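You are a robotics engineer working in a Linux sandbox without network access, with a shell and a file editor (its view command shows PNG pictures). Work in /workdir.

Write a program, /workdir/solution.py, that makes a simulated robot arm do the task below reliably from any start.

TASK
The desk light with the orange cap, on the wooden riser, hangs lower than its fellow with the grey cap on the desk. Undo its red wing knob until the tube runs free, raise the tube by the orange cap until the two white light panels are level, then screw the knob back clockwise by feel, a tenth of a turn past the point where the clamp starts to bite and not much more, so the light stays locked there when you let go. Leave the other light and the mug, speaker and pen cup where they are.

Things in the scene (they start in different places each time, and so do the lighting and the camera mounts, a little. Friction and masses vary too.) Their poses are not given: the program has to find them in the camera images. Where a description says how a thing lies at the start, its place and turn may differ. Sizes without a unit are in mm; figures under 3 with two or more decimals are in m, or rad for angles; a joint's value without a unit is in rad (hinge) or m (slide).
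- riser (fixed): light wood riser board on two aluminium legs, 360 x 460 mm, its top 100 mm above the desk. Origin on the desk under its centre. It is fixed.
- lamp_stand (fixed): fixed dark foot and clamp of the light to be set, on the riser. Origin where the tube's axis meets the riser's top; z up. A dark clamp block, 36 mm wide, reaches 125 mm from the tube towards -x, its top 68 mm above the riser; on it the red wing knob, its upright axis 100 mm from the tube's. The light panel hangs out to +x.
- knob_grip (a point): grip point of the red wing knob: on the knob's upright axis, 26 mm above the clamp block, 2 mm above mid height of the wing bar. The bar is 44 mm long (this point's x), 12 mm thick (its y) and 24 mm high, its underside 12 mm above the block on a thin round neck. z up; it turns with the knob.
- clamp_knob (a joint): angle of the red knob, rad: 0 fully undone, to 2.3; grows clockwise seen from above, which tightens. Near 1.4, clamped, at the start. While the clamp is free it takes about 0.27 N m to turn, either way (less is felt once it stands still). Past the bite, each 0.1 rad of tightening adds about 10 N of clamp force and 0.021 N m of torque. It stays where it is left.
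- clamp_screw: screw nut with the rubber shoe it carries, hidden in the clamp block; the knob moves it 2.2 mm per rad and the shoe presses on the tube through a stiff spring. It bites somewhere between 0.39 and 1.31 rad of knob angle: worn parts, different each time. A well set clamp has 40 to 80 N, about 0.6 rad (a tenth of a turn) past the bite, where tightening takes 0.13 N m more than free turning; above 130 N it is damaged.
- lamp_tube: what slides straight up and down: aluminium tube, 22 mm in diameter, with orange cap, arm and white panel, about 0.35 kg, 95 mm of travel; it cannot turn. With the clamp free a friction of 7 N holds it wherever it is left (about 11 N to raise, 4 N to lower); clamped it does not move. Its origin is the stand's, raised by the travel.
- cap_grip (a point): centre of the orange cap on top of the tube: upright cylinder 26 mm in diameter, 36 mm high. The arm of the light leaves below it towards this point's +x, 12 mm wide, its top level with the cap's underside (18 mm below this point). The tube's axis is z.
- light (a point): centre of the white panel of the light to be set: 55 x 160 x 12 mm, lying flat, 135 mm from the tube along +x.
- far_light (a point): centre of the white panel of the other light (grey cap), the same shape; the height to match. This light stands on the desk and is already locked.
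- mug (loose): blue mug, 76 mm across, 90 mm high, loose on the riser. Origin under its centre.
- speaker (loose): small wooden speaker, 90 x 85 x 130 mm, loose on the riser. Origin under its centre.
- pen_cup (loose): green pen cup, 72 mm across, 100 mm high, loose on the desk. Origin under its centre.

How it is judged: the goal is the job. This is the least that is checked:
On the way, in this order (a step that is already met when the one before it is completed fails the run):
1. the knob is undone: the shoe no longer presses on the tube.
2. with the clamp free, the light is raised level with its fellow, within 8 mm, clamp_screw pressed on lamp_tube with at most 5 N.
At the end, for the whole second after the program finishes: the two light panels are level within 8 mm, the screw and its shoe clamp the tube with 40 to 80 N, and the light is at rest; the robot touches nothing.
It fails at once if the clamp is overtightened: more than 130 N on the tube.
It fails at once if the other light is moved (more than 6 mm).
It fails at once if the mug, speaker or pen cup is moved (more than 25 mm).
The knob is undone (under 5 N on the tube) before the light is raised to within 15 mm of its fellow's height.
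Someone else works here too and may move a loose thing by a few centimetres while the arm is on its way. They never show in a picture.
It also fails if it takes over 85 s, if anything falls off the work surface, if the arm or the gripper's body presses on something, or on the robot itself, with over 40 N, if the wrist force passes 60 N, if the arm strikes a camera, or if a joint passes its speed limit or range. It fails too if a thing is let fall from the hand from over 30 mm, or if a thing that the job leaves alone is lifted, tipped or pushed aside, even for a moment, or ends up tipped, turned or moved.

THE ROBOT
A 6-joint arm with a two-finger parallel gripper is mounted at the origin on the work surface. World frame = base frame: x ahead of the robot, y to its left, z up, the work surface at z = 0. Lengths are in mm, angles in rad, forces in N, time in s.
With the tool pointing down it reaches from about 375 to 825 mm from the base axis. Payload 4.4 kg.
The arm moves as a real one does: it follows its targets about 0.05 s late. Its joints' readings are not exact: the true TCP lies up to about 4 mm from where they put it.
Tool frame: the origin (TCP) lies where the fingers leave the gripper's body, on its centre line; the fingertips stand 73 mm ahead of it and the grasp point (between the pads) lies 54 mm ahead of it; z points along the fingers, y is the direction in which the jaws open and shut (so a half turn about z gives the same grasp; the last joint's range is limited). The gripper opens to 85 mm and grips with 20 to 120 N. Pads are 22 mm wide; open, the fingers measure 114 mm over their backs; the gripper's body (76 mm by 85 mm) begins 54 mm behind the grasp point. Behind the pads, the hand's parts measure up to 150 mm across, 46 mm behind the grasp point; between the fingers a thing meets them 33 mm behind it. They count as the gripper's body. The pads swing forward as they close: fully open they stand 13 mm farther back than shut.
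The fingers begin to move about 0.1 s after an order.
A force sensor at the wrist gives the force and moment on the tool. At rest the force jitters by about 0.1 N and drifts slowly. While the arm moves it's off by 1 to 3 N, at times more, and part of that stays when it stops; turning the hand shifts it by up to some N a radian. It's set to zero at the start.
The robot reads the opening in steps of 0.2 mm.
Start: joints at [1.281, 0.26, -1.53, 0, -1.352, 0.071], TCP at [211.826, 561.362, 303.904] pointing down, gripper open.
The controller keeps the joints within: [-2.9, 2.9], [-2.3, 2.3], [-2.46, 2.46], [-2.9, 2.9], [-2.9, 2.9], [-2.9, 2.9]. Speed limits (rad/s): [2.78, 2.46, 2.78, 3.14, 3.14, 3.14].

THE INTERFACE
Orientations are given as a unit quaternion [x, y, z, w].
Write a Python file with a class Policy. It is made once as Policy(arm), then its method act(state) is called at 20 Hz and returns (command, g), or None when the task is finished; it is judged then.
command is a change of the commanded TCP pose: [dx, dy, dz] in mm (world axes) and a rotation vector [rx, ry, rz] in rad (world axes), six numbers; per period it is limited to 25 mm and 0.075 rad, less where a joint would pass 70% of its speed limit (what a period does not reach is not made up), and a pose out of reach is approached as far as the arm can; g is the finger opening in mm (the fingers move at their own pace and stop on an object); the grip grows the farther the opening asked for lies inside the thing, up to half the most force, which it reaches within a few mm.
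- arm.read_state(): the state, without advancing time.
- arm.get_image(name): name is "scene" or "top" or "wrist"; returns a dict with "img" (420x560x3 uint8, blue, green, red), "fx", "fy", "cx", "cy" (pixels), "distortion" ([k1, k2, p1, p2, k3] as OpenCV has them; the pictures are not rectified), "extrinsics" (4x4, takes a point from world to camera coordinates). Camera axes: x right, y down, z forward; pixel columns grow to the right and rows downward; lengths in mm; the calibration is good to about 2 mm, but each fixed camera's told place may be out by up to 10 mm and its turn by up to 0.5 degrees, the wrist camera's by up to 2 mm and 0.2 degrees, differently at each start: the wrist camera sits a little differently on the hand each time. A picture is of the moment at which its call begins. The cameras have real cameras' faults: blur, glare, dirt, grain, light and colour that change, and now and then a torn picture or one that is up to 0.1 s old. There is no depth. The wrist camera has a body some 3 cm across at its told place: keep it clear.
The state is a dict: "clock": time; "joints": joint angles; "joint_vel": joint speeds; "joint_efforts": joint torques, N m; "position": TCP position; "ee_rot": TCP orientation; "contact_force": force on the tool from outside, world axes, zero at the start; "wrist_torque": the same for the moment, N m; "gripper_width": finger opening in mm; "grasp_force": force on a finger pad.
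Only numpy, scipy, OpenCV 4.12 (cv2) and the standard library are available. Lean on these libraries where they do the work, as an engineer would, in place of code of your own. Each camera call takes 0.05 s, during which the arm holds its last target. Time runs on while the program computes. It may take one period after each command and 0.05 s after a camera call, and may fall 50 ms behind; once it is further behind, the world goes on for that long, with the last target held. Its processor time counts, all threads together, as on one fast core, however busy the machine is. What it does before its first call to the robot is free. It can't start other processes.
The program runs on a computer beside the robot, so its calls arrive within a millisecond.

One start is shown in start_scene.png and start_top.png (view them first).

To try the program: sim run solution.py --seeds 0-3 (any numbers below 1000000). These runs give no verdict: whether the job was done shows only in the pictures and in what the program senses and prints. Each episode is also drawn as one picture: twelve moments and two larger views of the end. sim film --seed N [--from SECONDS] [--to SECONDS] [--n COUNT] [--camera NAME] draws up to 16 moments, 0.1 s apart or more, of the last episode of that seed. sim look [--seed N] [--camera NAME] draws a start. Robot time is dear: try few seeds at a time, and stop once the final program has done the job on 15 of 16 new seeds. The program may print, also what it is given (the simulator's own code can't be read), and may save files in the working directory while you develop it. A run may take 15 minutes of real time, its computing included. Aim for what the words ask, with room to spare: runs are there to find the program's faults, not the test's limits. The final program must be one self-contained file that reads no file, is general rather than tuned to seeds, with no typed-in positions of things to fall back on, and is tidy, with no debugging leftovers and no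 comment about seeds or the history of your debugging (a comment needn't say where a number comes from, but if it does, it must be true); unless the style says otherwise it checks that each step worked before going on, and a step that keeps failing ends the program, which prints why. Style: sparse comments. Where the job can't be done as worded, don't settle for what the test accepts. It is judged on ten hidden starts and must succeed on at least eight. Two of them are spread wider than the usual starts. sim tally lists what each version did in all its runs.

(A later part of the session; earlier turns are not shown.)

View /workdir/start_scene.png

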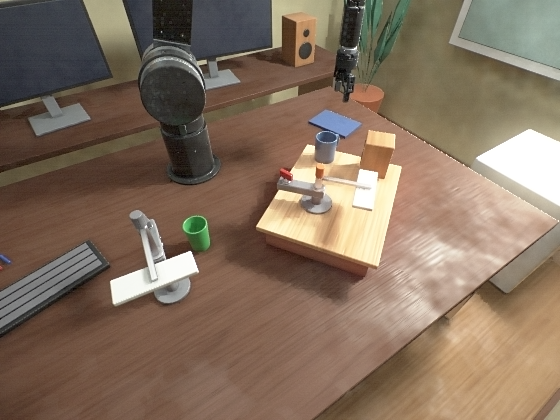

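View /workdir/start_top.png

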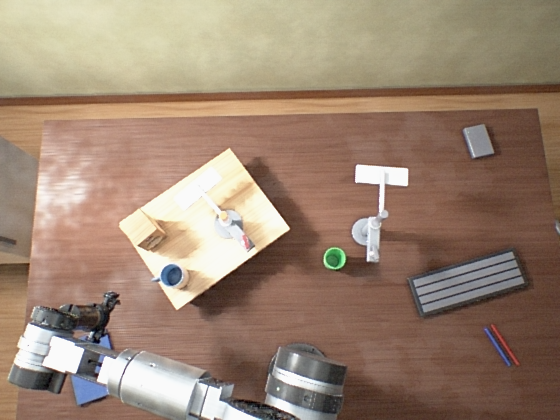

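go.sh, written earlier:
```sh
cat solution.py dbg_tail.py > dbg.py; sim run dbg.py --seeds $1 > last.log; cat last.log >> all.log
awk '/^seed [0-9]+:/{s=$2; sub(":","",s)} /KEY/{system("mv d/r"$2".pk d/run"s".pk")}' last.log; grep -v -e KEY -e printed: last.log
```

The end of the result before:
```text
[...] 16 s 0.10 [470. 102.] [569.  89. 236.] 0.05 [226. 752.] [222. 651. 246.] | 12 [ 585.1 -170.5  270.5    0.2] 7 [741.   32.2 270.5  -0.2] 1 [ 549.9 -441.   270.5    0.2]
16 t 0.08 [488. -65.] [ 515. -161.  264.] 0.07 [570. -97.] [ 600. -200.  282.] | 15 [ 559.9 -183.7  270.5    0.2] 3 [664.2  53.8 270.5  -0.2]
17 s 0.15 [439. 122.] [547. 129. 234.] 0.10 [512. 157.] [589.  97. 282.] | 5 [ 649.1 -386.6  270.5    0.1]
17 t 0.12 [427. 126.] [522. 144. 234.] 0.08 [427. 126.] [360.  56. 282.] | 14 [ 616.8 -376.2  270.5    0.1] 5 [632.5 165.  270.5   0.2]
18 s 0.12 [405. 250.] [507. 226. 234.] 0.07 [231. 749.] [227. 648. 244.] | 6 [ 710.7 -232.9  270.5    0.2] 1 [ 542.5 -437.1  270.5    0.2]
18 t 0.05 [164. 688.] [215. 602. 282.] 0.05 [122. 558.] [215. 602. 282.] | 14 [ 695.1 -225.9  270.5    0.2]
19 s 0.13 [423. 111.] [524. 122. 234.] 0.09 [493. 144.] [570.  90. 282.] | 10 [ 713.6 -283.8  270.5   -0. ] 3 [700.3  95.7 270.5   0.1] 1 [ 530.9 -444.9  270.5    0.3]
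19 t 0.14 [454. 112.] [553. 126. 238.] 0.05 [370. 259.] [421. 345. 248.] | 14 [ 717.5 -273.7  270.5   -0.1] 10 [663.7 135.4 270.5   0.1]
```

```bash
cd /workdir; sh go.sh 8; python3 -c "import matplotlib" 
```

```text
seed 8: ran (55.23 s, 0.33 s of it while the program computed)
  peaks (forces smoothed over 0.04 s; joint_speed as a share of its limit): {'wrist_N': 46.41, 'joint_speed': 0.31}
      6.0 find_lamp (array([462.31, 155.08, 204.  ,  -0.31]), array([561.3 , 167.45, 249.92,   0.12]))
     10.3 measure_panel [ 661.94 -354.9   266.6    -0.2 ]
     14.5 measure_panel [695.04 184.15 205.3    0.12]
     25.0 undo_knob (array([461.72, 154.88, 197.  ]), np.float64(1.026894180212533))
     35.6 slide_tube None
     38.4 measure_panel [694.93 183.94 268.16   0.12]
     53.9 tighten_knob (np.float64(1.1800000000000008), np.float64(1.806670147337675))
    Done: panels +1.6 mm apart, bite at 1.18 rad, knob at 1.81 rad
seed 8 drawn, picture: /workdir/pics/film_33_8.png
1 run
Traceback (most recent call last):
  File "<string>", line 1, in <module>
    import matplotlib
ModuleNotFoundError: No module named 'matplotlib'
```

```bash
cd /workdir; cat > plot.py <<'E'
import cv2,numpy as np,pickle,sys
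C=[(0,0,220),(0,150,0),(220,0,0),(0,0,0)]
def panel(x,ys,title,W=1700,H=230,lim=None):
    im=np.full((H,W,3),255,'uint8'); ys=np.atleast_2d(ys)
    lo,hi=lim or (ys.min(),ys.max()+1e-6)
    X=lambda v:(50+(v-x.min())/(x.max()-x.min())*(W-60)); Y=lambda v:(H-15-(v-lo)/(hi-lo)*(H-30))
    def ticks(a,b,n):
        st=10**np.floor(np.log10((b-a)/n)); st*=[1,2,5,10][np.searchsorted([1.5,3.5,7.5],(b-a)/n/st)]
        return np.arange(np.ceil(a/st),np.floor(b/st)+1)*st
    for v in ticks(lo,hi,6): cv2.line(im,(50,int(Y(v))),(W,int(Y(v))),(220,)*3); cv2.putText(im,'%.3g'%v,(0,int(Y(v))+4),0,.4,(0,0,0))
    for v in ticks(x.min(),x.max(),W/90): cv2.line(im,(int(X(v)),0),(int(X(v)),H),(220,)*3); cv2.putText(im,'%.3g'%v,(int(X(v)),H-2),0,.4,(0,0,0))
    for y,c in zip(ys,C): cv2.polylines(im,[np.c_[X(x),Y(y)].astype('int32')],False,c,1,cv2.LINE_AA)
    cv2.putText(im,title,(60,14),0,.5,(0,0,0)); return im
if __name__=='__main__':
    d=pickle.load(open(f'd/run{sys.argv[1]}.pk','rb')); T=np.array(d['tr']); T=T[T[:,0]>float(sys.argv[2])]
    if len(sys.argv)>3: T=T[T[:,0]<float(sys.argv[3])]
    t=T[:,0]
    cv2.imwrite('m1.png',np.vstack([panel(t,T[:,13:16].T,'F'),panel(t,T[:,16:19].T,'M'),panel(t,T[:,18],'Mz'),panel(t,(T[:,1:4]-T[:,4:7]).T,'pos err',lim=(-10,10)),panel(t,T[:,22:25].T,'rot err',lim=(-.03,.03)),panel(t,T[:,19:22].T,'width, force, cmd'),panel(t,T[:,3],'z'),panel(t,T[:,12],'j6')]))
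E
python3 plot.py 8 14
```

View /workdir/m1.png

View /workdir/pics/film_33_8.png

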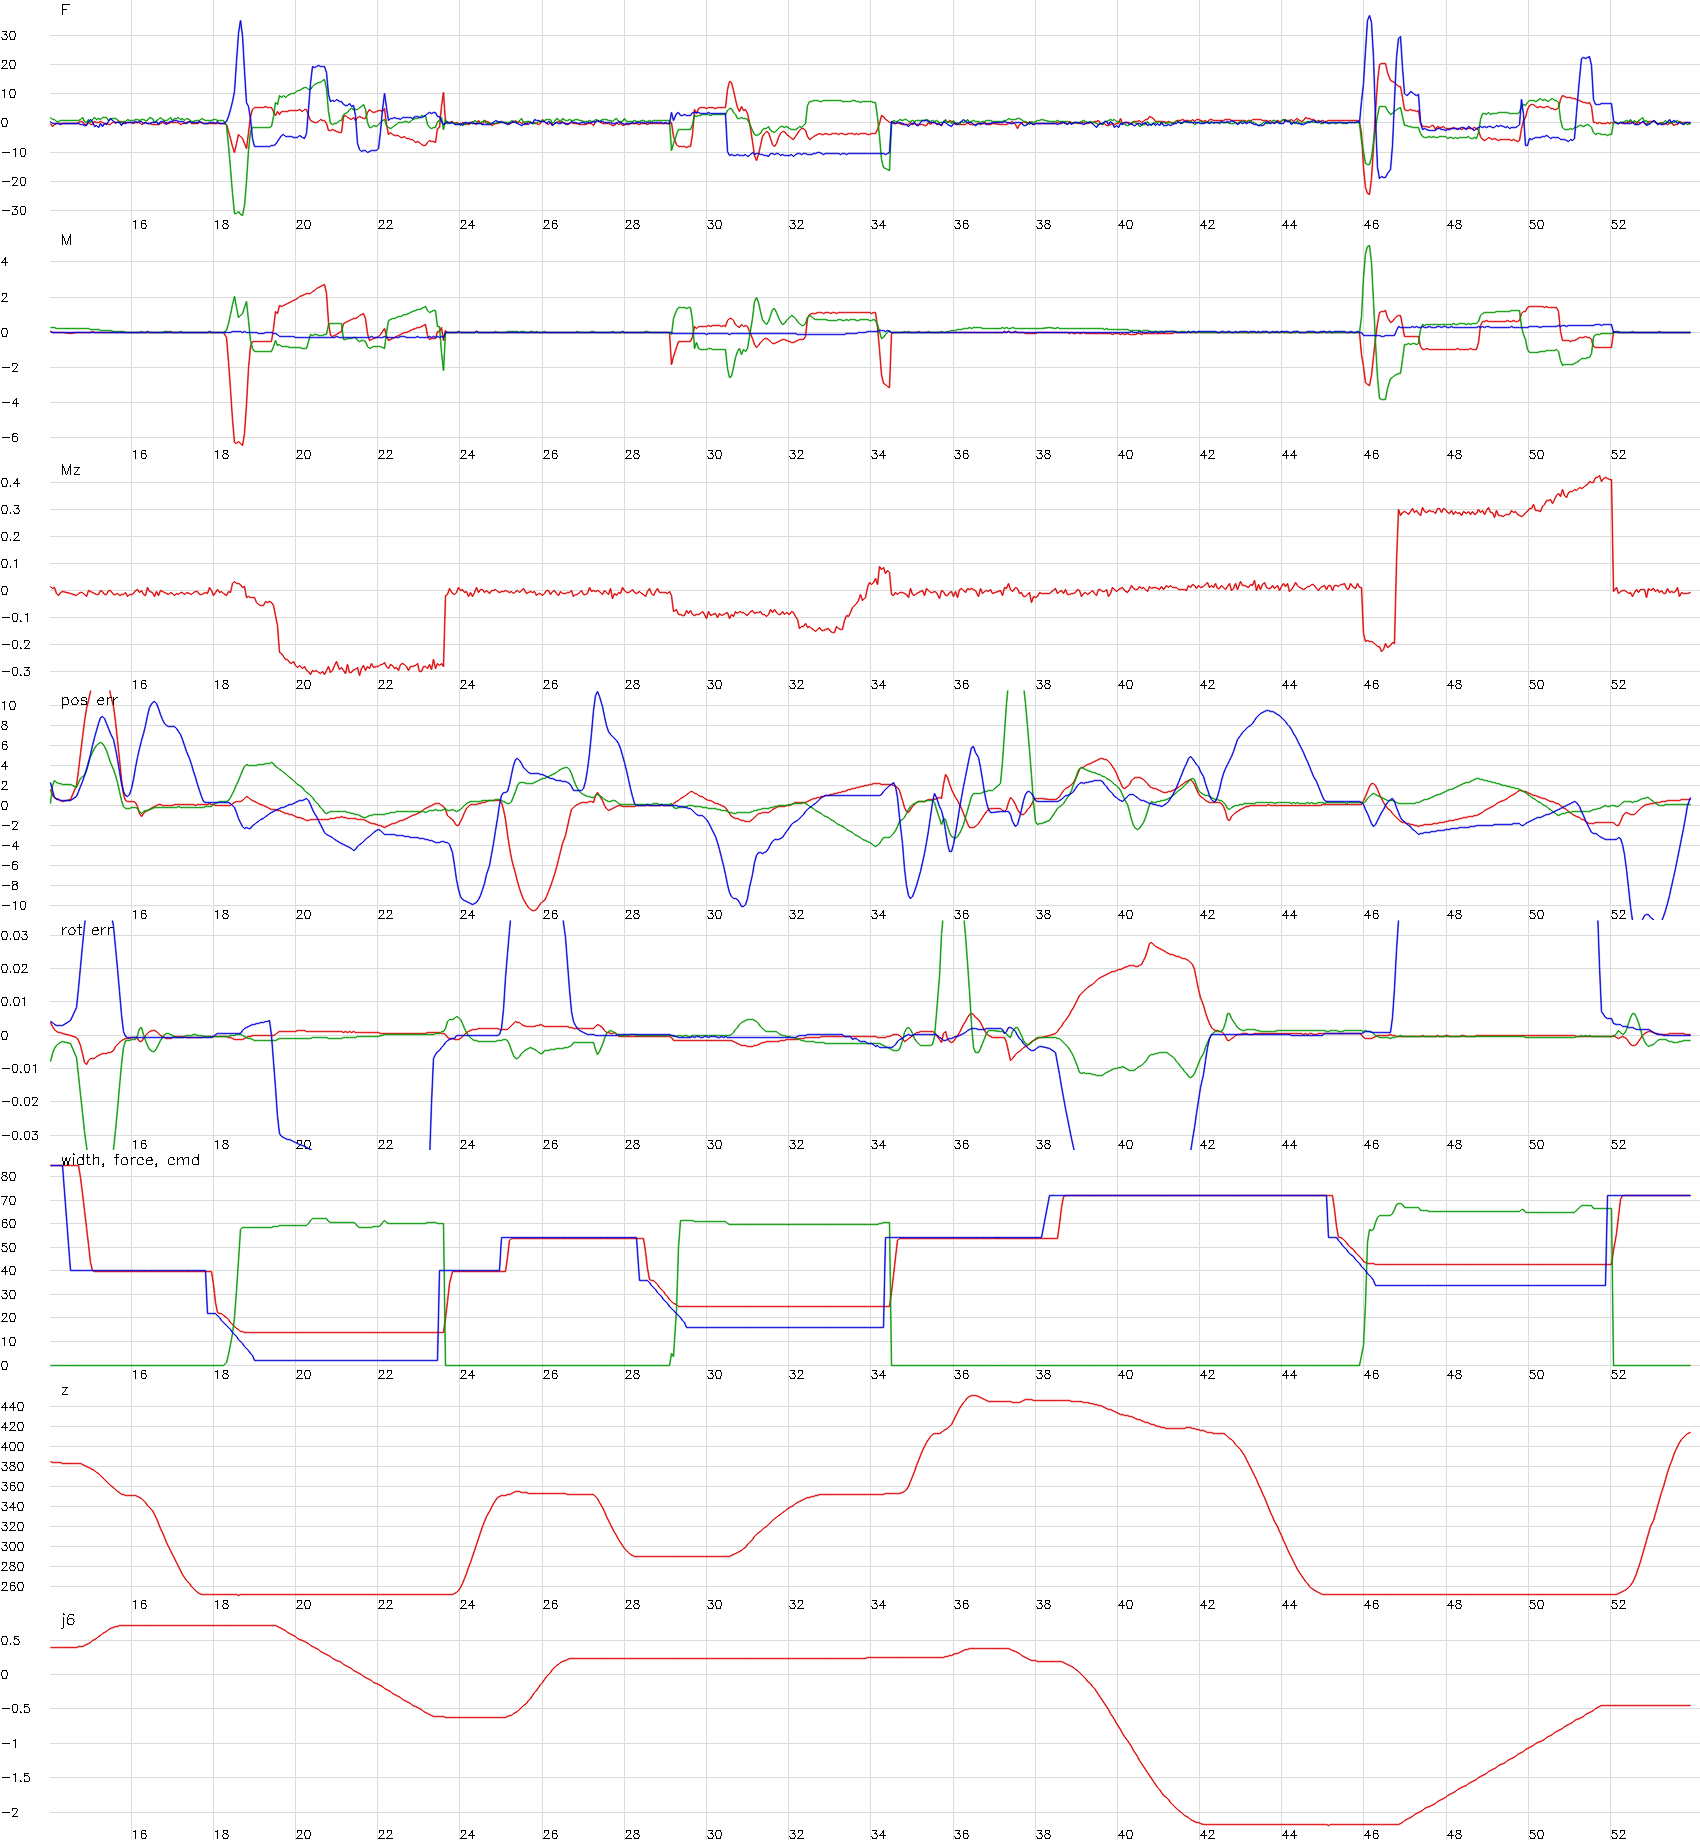

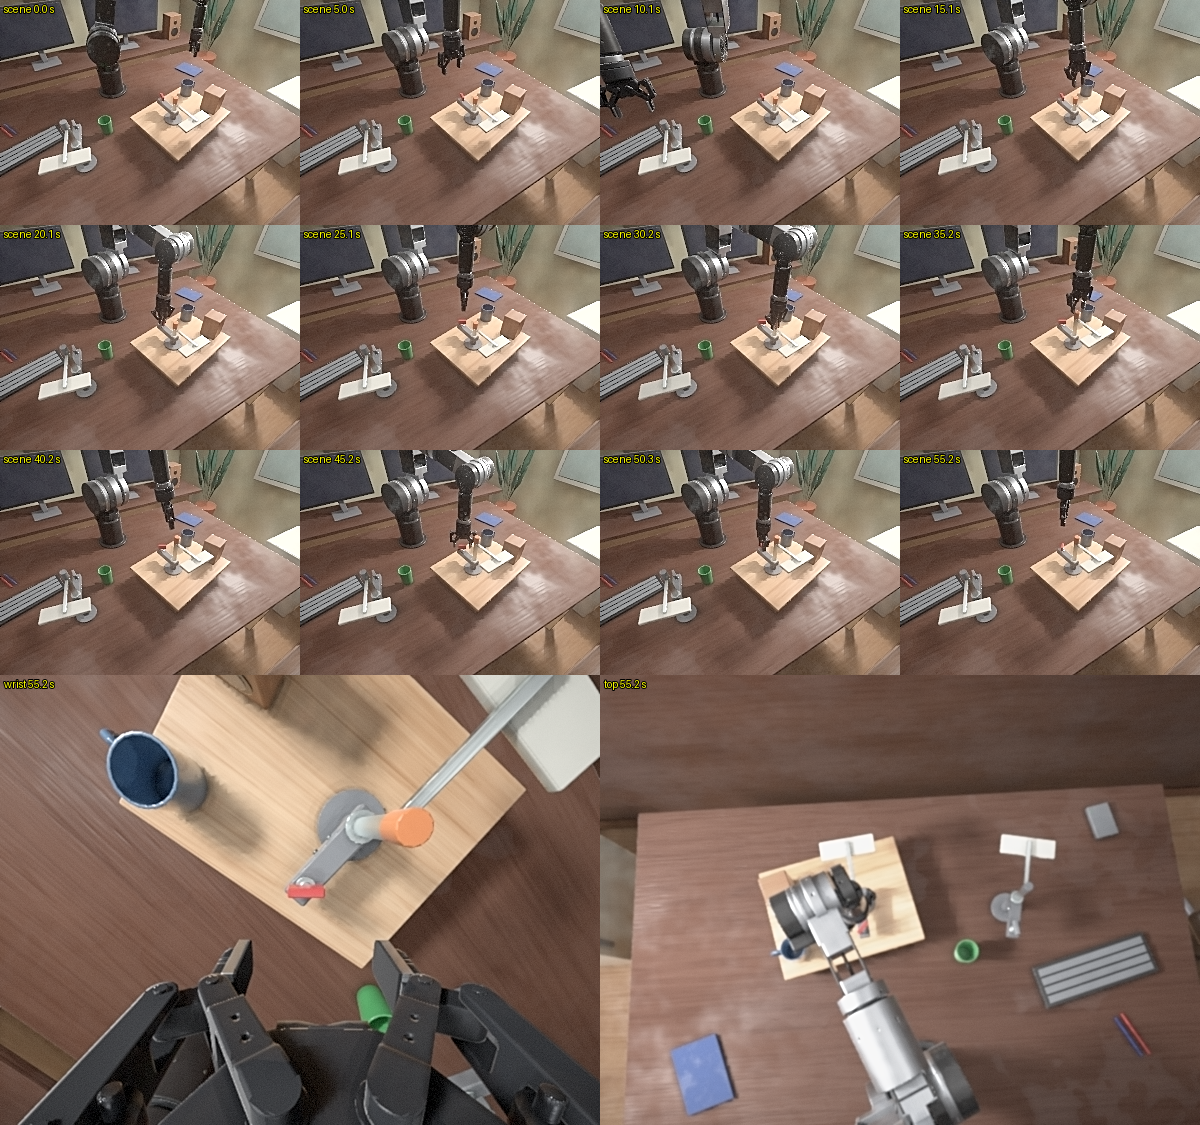

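```bash
cd /workdir; python3 -c "
import pickle,numpy as np
np.set_printoptions(precision=2,suppress=True,linewidth=220,threshold=100000)
T=np.array(pickle.load(open('d/run8.pk','rb'))['tr'])
for a,b,st in((18,19.5,1),(19.5,23.5,3),(28.9,29.4,1),(45.7,47,1)):
  S=T[(T[:,0]>a)&(T[:,0]<b)][::st];p0=S[0,1:4]
  print(np.c_[S[:,0],S[:,1:4]-p0,S[:,4:7]-p0,S[:,13:16],S[:,18:22],S[:,25:28]])
"
```

```text
[[ 18.01   0.     0.     0.    -0.03  -0.02  -0.25  -0.2    1.    -0.03  -0.02  34.04   0.    22.    20.72 -13.37  12.28]
 [ 18.06  -0.05   0.16   0.    -0.03  -0.02  -0.25  -0.05   1.04  -0.07  -0.01  26.68   0.    22.    19.58 -14.08  12.55]
 [ 18.11  -0.09   0.28   0.01  -0.03  -0.02  -0.25  -0.07   0.85   0.35   0.01  22.26   0.    21.    19.61 -14.63  12.81]
 [ 18.16  -0.12   0.33   0.01  -0.03  -0.02  -0.25  -0.09   0.93  -0.15  -0.01  22.08   0.    20.    19.88 -15.44  13.02]
 [ 18.21  -0.12   0.34   0.    -0.03  -0.02  -0.25  -0.15   0.96  -0.17  -0.    22.08   0.    19.    20.29 -16.    13.32]
 [ 18.26  -0.12   0.35  -0.    -0.03  -0.02  -0.25  -0.05   0.86  -0.07  -0.01  20.98   0.    18.    20.39 -16.68  13.66]
 [ 18.31  -0.13   0.33   0.    -0.03  -0.04  -0.25  -0.67  -0.77   0.41  -0.02  20.06   0.85  17.    20.42 -17.35  13.88]
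 [ 18.36  -0.15   0.27  -0.01  -0.07  -0.19  -0.23  -2.86  -7.68   2.02  -0.    19.14   4.43  16.    20.13 -18.    14.01]
 [ 18.41  -0.17   0.21  -0.01  -0.16  -0.51  -0.15  -5.36 -15.53   4.53  -0.01  18.22   8.66  15.    18.06 -20.83  13.04]
 [ 18.46  -0.2    0.14  -0.01  -0.31  -0.99  -0.01  -8.12 -24.19   7.36   0.03  17.3   13.19  14.    13.99 -26.64  10.85]
 [ 18.51  -0.22   0.08  -0.02  -0.5   -1.49   0.19 -10.26 -30.98  10.83   0.03  16.38  20.02  13.     8.17 -35.65   8.18]
 [ 18.56  -0.31   0.01  -0.12  -0.62  -1.99   0.6   -6.94 -30.97  20.98   0.03  15.64  31.68  12.     2.99 -45.85   8.58]
 [ 18.61  -0.36  -0.03  -0.2   -0.68  -2.49   1.1   -4.08 -30.36  30.7    0.03  14.9   44.56  11.    -2.19 -55.58   6.31]
 [ 18.66  -0.36  -0.03  -0.18  -0.76  -2.99   1.6   -4.68 -31.25  34.93   0.02  14.17  57.63  10.    -7.72 -63.65   6.1 ]
 [ 18.71  -0.35  -0.03  -0.07  -0.85  -3.49   2.1   -5.19 -31.53  29.84   0.01  14.17  58.4    9.   -12.96 -65.56   5.94]
 [ 18.76  -0.35  -0.13   0.1   -0.97  -3.99   2.45  -7.06 -28.17  17.79   0.01  13.98  58.5    8.   -11.69 -67.06   5.69]
 [ 18.81  -0.33  -0.33   0.28  -1.13  -4.39   2.57  -8.69 -19.89   6.87  -0.03  13.98  58.56   7.   -12.58 -69.17   7.69]
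 [ 18.86  -0.45  -0.58   0.31  -1.18  -4.58   2.67  -3.38  -9.3    5.55  -0.02  13.98  58.55   6.   -14.82 -69.12   9.81]
 [ 18.91  -0.59  -0.73   0.36  -1.15  -4.65   2.69   2.16  -3.04   1.48  -0.02  13.98  58.57   5.   -16.75 -65.01  10.01]
 [ 18.96  -0.65  -0.75   0.51  -1.07  -4.68   2.6    4.66  -1.61  -5.43  -0.03  13.8   58.61   4.   -17.52 -61.7   10.11]
 [ 19.01  -0.67  -0.77   0.53  -0.98  -4.72   2.45   5.19  -1.5   -8.18  -0.02  13.8   58.63   2.   -17.82 -61.48  10.5 ]
 [ 19.06  -0.66  -0.77   0.53  -0.88  -4.75   2.31   5.32  -1.52  -8.11  -0.04  13.8   58.64   2.   -18.53 -57.74  10.56]
 [ 19.11  -0.67  -0.76   0.52  -0.79  -4.78   2.16   5.26  -1.48  -8.05  -0.05  13.8   58.63   2.   -19.26 -54.45  10.84]
 [ 19.16  -0.68  -0.77   0.54  -0.7   -4.82   2.01   5.31  -1.61  -8.18  -0.05  13.8   58.62   2.   -20.15 -51.62  11.08]
 [ 19.21  -0.66  -0.76   0.54  -0.6   -4.85   1.87   5.32  -1.48  -7.93  -0.05  13.8   58.62   2.   -21.01 -48.76  11.33]
 [ 19.26  -0.67  -0.76   0.53  -0.5   -4.88   1.73   5.46  -1.44  -7.95  -0.04  13.8   58.62   2.   -21.82 -45.95  11.54]
 [ 19.31  -0.66  -0.78   0.55  -0.41  -4.91   1.59   5.41  -1.43  -7.96  -0.04  13.8   58.62   2.   -22.67 -43.07  11.94]
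 [ 19.36  -0.66  -0.77   0.55  -0.31  -4.95   1.44   5.43  -1.49  -8.21  -0.04  13.8   58.62   2.   -23.44 -40.23  12.23]
 [ 19.41  -0.66  -0.77   0.54  -0.22  -4.98   1.3    5.32  -1.31  -7.75  -0.04  13.8   58.63   2.   -23.98 -37.32  12.41]
 [ 19.46  -0.65  -0.84   0.52  -0.15  -4.97   1.16   4.03   2.07  -7.74  -0.06  13.8   58.67   2.   -20.51 -34.68  12.8 ]]
[[ 19.51   0.     0.     0.     0.49  -3.9    0.51   2.66   7.02  -7.57  -0.09  13.8   58.74   2.   -24.97 -36.09  12.91]
 [ 19.66   0.    -0.1   -0.04   0.67  -3.5    0.24   3.72   8.82  -4.37  -0.23  13.8   59.13   2.   -21.03 -28.99  14.45]
 [ 19.81   0.01  -0.09  -0.04   0.87  -3.04   0.02   4.03   9.48  -4.57  -0.25  13.8   59.1    2.   -16.99 -20.53  17.45]
 [ 19.96   0.01  -0.08  -0.04   1.08  -2.54  -0.21   4.1   10.21  -4.86  -0.26  13.8   59.13   2.   -12.59 -11.15  20.89]
 [ 20.11   0.01  -0.07  -0.03   1.31  -1.98  -0.45   4.58  11.1   -4.47  -0.28  13.8   59.13   2.    -7.62  -1.38  24.44]
 [ 20.26   0.02  -0.07  -0.06   1.54  -1.36  -0.68   4.52  12.09  -3.54  -0.3   13.8   59.29   2.    -2.     6.19  28.31]
 [ 20.41   0.11  -0.04  -0.42   1.58  -0.74   0.03   0.46  12.54  19.17  -0.3   13.8   62.26   2.     4.08   1.65  33.94]
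 [ 20.56   0.12  -0.02  -0.42   1.58  -0.03   1.15   0.57  13.65  19.66  -0.3   13.8   62.33   2.    11.85  -2.32  42.94]
 [ 20.71   0.12  -0.03  -0.43   1.6    0.74   2.28   0.8   14.7   19.24  -0.31  13.8   62.35   2.    20.    -5.61  52.36]
 [ 20.86   0.15   0.35  -0.23   1.53   0.99   2.93  -2.58  -0.13   7.29  -0.3   13.8   60.76   2.    18.86  -9.92  55.98]
 [ 21.01   0.15   0.35  -0.24   1.42   0.96   3.35  -3.06  -0.14   8.02  -0.26  13.8   60.72   2.    18.6  -15.38  56.4 ]
 [ 21.16   0.06   0.32  -0.23   1.35   0.99   3.73   2.02   3.     6.16  -0.3   13.8   60.58   2.    19.24 -21.71  56.79]
 [ 21.31   0.07   0.35  -0.21   1.43   1.12   4.07   1.49   4.41   6.48  -0.3   13.8   60.57   2.    19.71 -20.46  60.34]
 [ 21.46   0.07   0.35  -0.16   1.47   1.3    4.32   0.95   4.6    2.38  -0.29  13.8   60.17   2.    21.5  -20.74  60.71]
 [ 21.61   0.07   0.37   0.04   1.54   1.52   3.85   1.73   5.52  -9.74  -0.29  13.8   58.63   2.    23.24 -14.95  60.13]
 [ 21.76   0.01   0.53   0.03   1.65   1.67   3.32   3.7    0.26 -10.06  -0.28  13.8   58.63   2.    20.23  -7.71  59.08]
 [ 21.91  -0.01   0.58   0.03   1.86   1.58   2.8    3.68  -1.04  -9.36  -0.28  13.8   58.66   2.    18.98   0.35  58.61]
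 [ 22.06  -0.02   0.59  -0.08   2.07   1.53   2.42   4.29  -0.04  -3.08  -0.27  13.8   59.5    2.    17.1    0.93  58.13]
 [ 22.21   0.08   0.63  -0.21   2.22   1.51   2.79  -0.39  -1.04   5.38  -0.28  13.8   60.73   2.    15.95   0.51  58.03]
 [ 22.36   0.15   0.66  -0.15   2.04   1.4    2.83  -3.99  -1.53   1.41  -0.28  13.8   60.17   2.    15.43  -4.74  57.66]
 [ 22.51   0.14   0.68  -0.15   1.82   1.36   2.89  -4.43   0.04   1.51  -0.3   13.8   60.18   2.    15.57  -9.82  55.17]
 [ 22.66   0.13   0.67  -0.15   1.58   1.35   2.96  -4.82   0.37   1.83  -0.27  13.8   60.2    2.    16.65 -15.11  52.73]
 [ 22.81   0.13   0.68  -0.16   1.3    1.35   3.04  -5.74   0.57   1.98  -0.28  13.8   60.22   2.    17.8  -20.91  49.98]
 [ 22.96   0.12   0.69  -0.16   0.97   1.35   3.13  -6.34   1.5    2.19  -0.27  13.8   60.25   2.    19.21 -28.04  46.71]
 [ 23.11   0.13   0.7   -0.15   0.58   1.39   3.21  -7.62   2.13   2.34  -0.28  13.8   60.27   2.    21.23 -35.67  42.86]
 [ 23.26   0.07   0.77  -0.17   0.22   1.36   3.35  -6.07  -1.56   3.49  -0.27  13.8   60.41   2.    23.09 -44.45  38.79]
 [ 23.41   0.06   0.78  -0.18  -0.12   1.25   3.52  -6.63  -1.45   3.43  -0.29  13.8   60.43   2.    22.97 -53.09  35.39]]
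[[ 28.91   0.     0.     0.     0.08  -0.09  -0.    -0.3    0.77   0.05  -0.01  32.02   0.    29.   -20.25 -41.05  19.06]
 [ 28.96   0.    -0.01  -0.03   0.08  -0.09  -0.    -0.25   0.65  -0.05  -0.01  31.1    0.    28.   -20.2  -42.09  19.5 ]
 [ 29.01   0.01   0.    -0.01   0.08  -0.09  -0.    -0.2    0.68   0.2   -0.01  29.99   0.    27.   -20.1  -43.18  20.05]
 [ 29.06   0.    -0.01  -0.01   0.08  -0.09  -0.    -0.26   0.72  -0.09  -0.01  29.07   0.    26.   -20.24 -44.17  20.47]
 [ 29.11   0.    -0.    -0.02   0.08  -0.09  -0.    -0.16   0.66  -0.07  -0.    27.97   0.    25.   -20.22 -45.23  20.97]
 [ 29.16   0.03  -0.15   0.02   0.08  -0.27   0.06   0.24  -9.33   3.63  -0.02  27.05   4.99  24.   -17.31 -46.05  21.29]
 [ 29.21   0.18  -0.62   0.04   0.01  -0.41   0.06  -4.6   -7.1    0.7   -0.08  26.13   3.54  23.   -15.66 -47.93  20.85]
 [ 29.26   0.21  -0.81   0.03  -0.11  -0.49   0.11  -7.3   -4.09   3.23  -0.07  25.58  23.52  22.   -16.58 -50.74  19.24]
 [ 29.31   0.21  -0.83   0.04  -0.25  -0.53   0.16  -8.14  -2.22   3.51  -0.09  25.02  49.87  21.   -18.39 -54.59  17.26]
 [ 29.36   0.22  -0.82   0.03  -0.39  -0.57   0.2   -8.15  -2.25   2.63  -0.09  24.84  61.26  20.   -17.88 -58.26  15.33]]
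[[ 45.73   0.     0.     0.    -0.02  -0.22  -0.37   0.82  -0.02   0.15   0.01  48.94   0.    46.    13.69 -13.69  12.73]
 [ 45.78   0.    -0.02  -0.    -0.02  -0.22  -0.37   0.77   0.07   0.2    0.01  48.02   0.    45.    13.6  -14.19  12.82]
 [ 45.83  -0.     0.    -0.    -0.02  -0.22  -0.37   0.69   0.03   0.32   0.03  47.1    0.    44.    13.53 -14.53  12.99]
 [ 45.88   0.    -0.01  -0.    -0.02  -0.22  -0.37   0.64  -0.17   0.2    0.01  46.     0.    43.    13.42 -14.91  13.24]
 [ 45.93  -0.03  -0.07   0.    -0.09  -0.33  -0.24  -3.59  -6.13   7.42   0.01  45.08   3.86  42.    13.47 -15.36  13.48]
 [ 45.98   0.02  -0.36   0.05  -0.4   -0.51   0.02 -15.13  -9.68  13.45  -0.16  44.16   8.22  41.    12.28 -19.82  12.79]
 [ 46.03   0.02  -0.44   0.1   -0.85  -0.77   0.5  -22.14 -13.95  24.83  -0.19  43.61  26.    40.    11.6  -32.01   9.48]
 [ 46.08   0.03  -0.43   0.15  -1.33  -1.04   1.   -24.   -14.16  35.11  -0.18  43.06  52.05  39.    10.79 -50.16   5.02]
 [ 46.13   0.04  -0.44   0.16  -1.83  -1.32   1.5  -24.56 -14.33  36.91  -0.19  43.06  57.5   38.    10.14 -66.49   0.36]
 [ 46.18  -0.05  -0.49   0.19  -2.22  -1.54   2.   -19.13 -11.9   34.18  -0.19  43.06  57.19  37.     9.43 -72.6    1.11]
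 [ 46.23  -0.23  -0.54   0.28  -2.38  -1.66   2.44  -7.97  -6.59  22.42  -0.19  43.06  57.57  36.     8.79 -70.08   2.85]
 [ 46.28  -0.43  -0.61   0.47  -2.34  -1.69   2.45   3.75  -1.97   1.34  -0.2   42.87  60.5   34.     8.38 -63.11   6.76]
 [ 46.33  -0.58  -0.67   0.63  -2.1   -1.65   2.16  13.82   2.67 -15.19  -0.21  42.87  62.76  34.     7.39 -60.39   9.71]
 [ 46.38  -0.68  -0.7    0.66  -1.73  -1.55   1.8   20.06   5.49 -19.01  -0.21  42.69  63.39  34.     6.58 -53.84  11.11]
 [ 46.43  -0.69  -0.7    0.65  -1.36  -1.45   1.44  20.26   5.74 -18.39  -0.22  42.69  63.41  34.     5.92 -40.64  13.52]
 [ 46.48  -0.69  -0.7    0.65  -0.98  -1.35   1.09  20.37   5.74 -18.54  -0.22  42.69  63.41  34.     5.24 -28.13  16.77]
 [ 46.53  -0.68  -0.71   0.66  -0.61  -1.26   0.73  20.42   5.56 -18.56  -0.2   42.69  63.41  34.     4.5  -16.63  20.09]
 [ 46.58  -0.66  -0.69   0.63  -0.29  -1.19   0.4   17.37   4.35 -17.23  -0.21  42.69  63.44  34.     3.7   -5.58  23.22]
 [ 46.63  -0.62  -0.68   0.64  -0.04  -1.15   0.1   14.43   2.7  -15.86  -0.2   42.69  63.51  34.     2.89   2.77  25.66]
 [ 46.68  -0.61  -0.68   0.58   0.22  -1.1   -0.04  14.25   3.22  -7.8   -0.19  42.69  64.2   34.     2.1    3.75  27.19]
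 [ 46.73  -0.59  -0.68   0.44   0.46  -1.04   0.1   13.66   3.88   7.67  -0.2   42.87  66.08  34.     1.48   4.48  29.72]
 [ 46.78  -0.58  -0.68   0.33   0.69  -0.96   0.53  13.04   4.47  22.36   0.1   42.87  68.11  34.     1.13   5.96  33.76]
 [ 46.83  -0.57  -0.68   0.27   0.9   -0.88   1.03  12.43   4.77  28.73   0.3   42.87  68.66  34.     0.93   7.95  39.43]
 [ 46.88  -0.58  -0.68   0.27   1.12  -0.79   1.53  12.5    5.16  29.42   0.28  42.87  68.66  34.     0.83   8.5   45.35]
 [ 46.93  -0.51  -0.65   0.35   1.26  -0.76   1.9    8.68   2.31  19.05   0.29  42.87  68.09  34.     0.89   9.24  46.89]
 [ 46.98  -0.45  -0.63   0.43   1.32  -0.77   2.09   4.53  -0.96   9.95   0.29  42.69  66.95  34.     0.42   8.97  51.17]]
```

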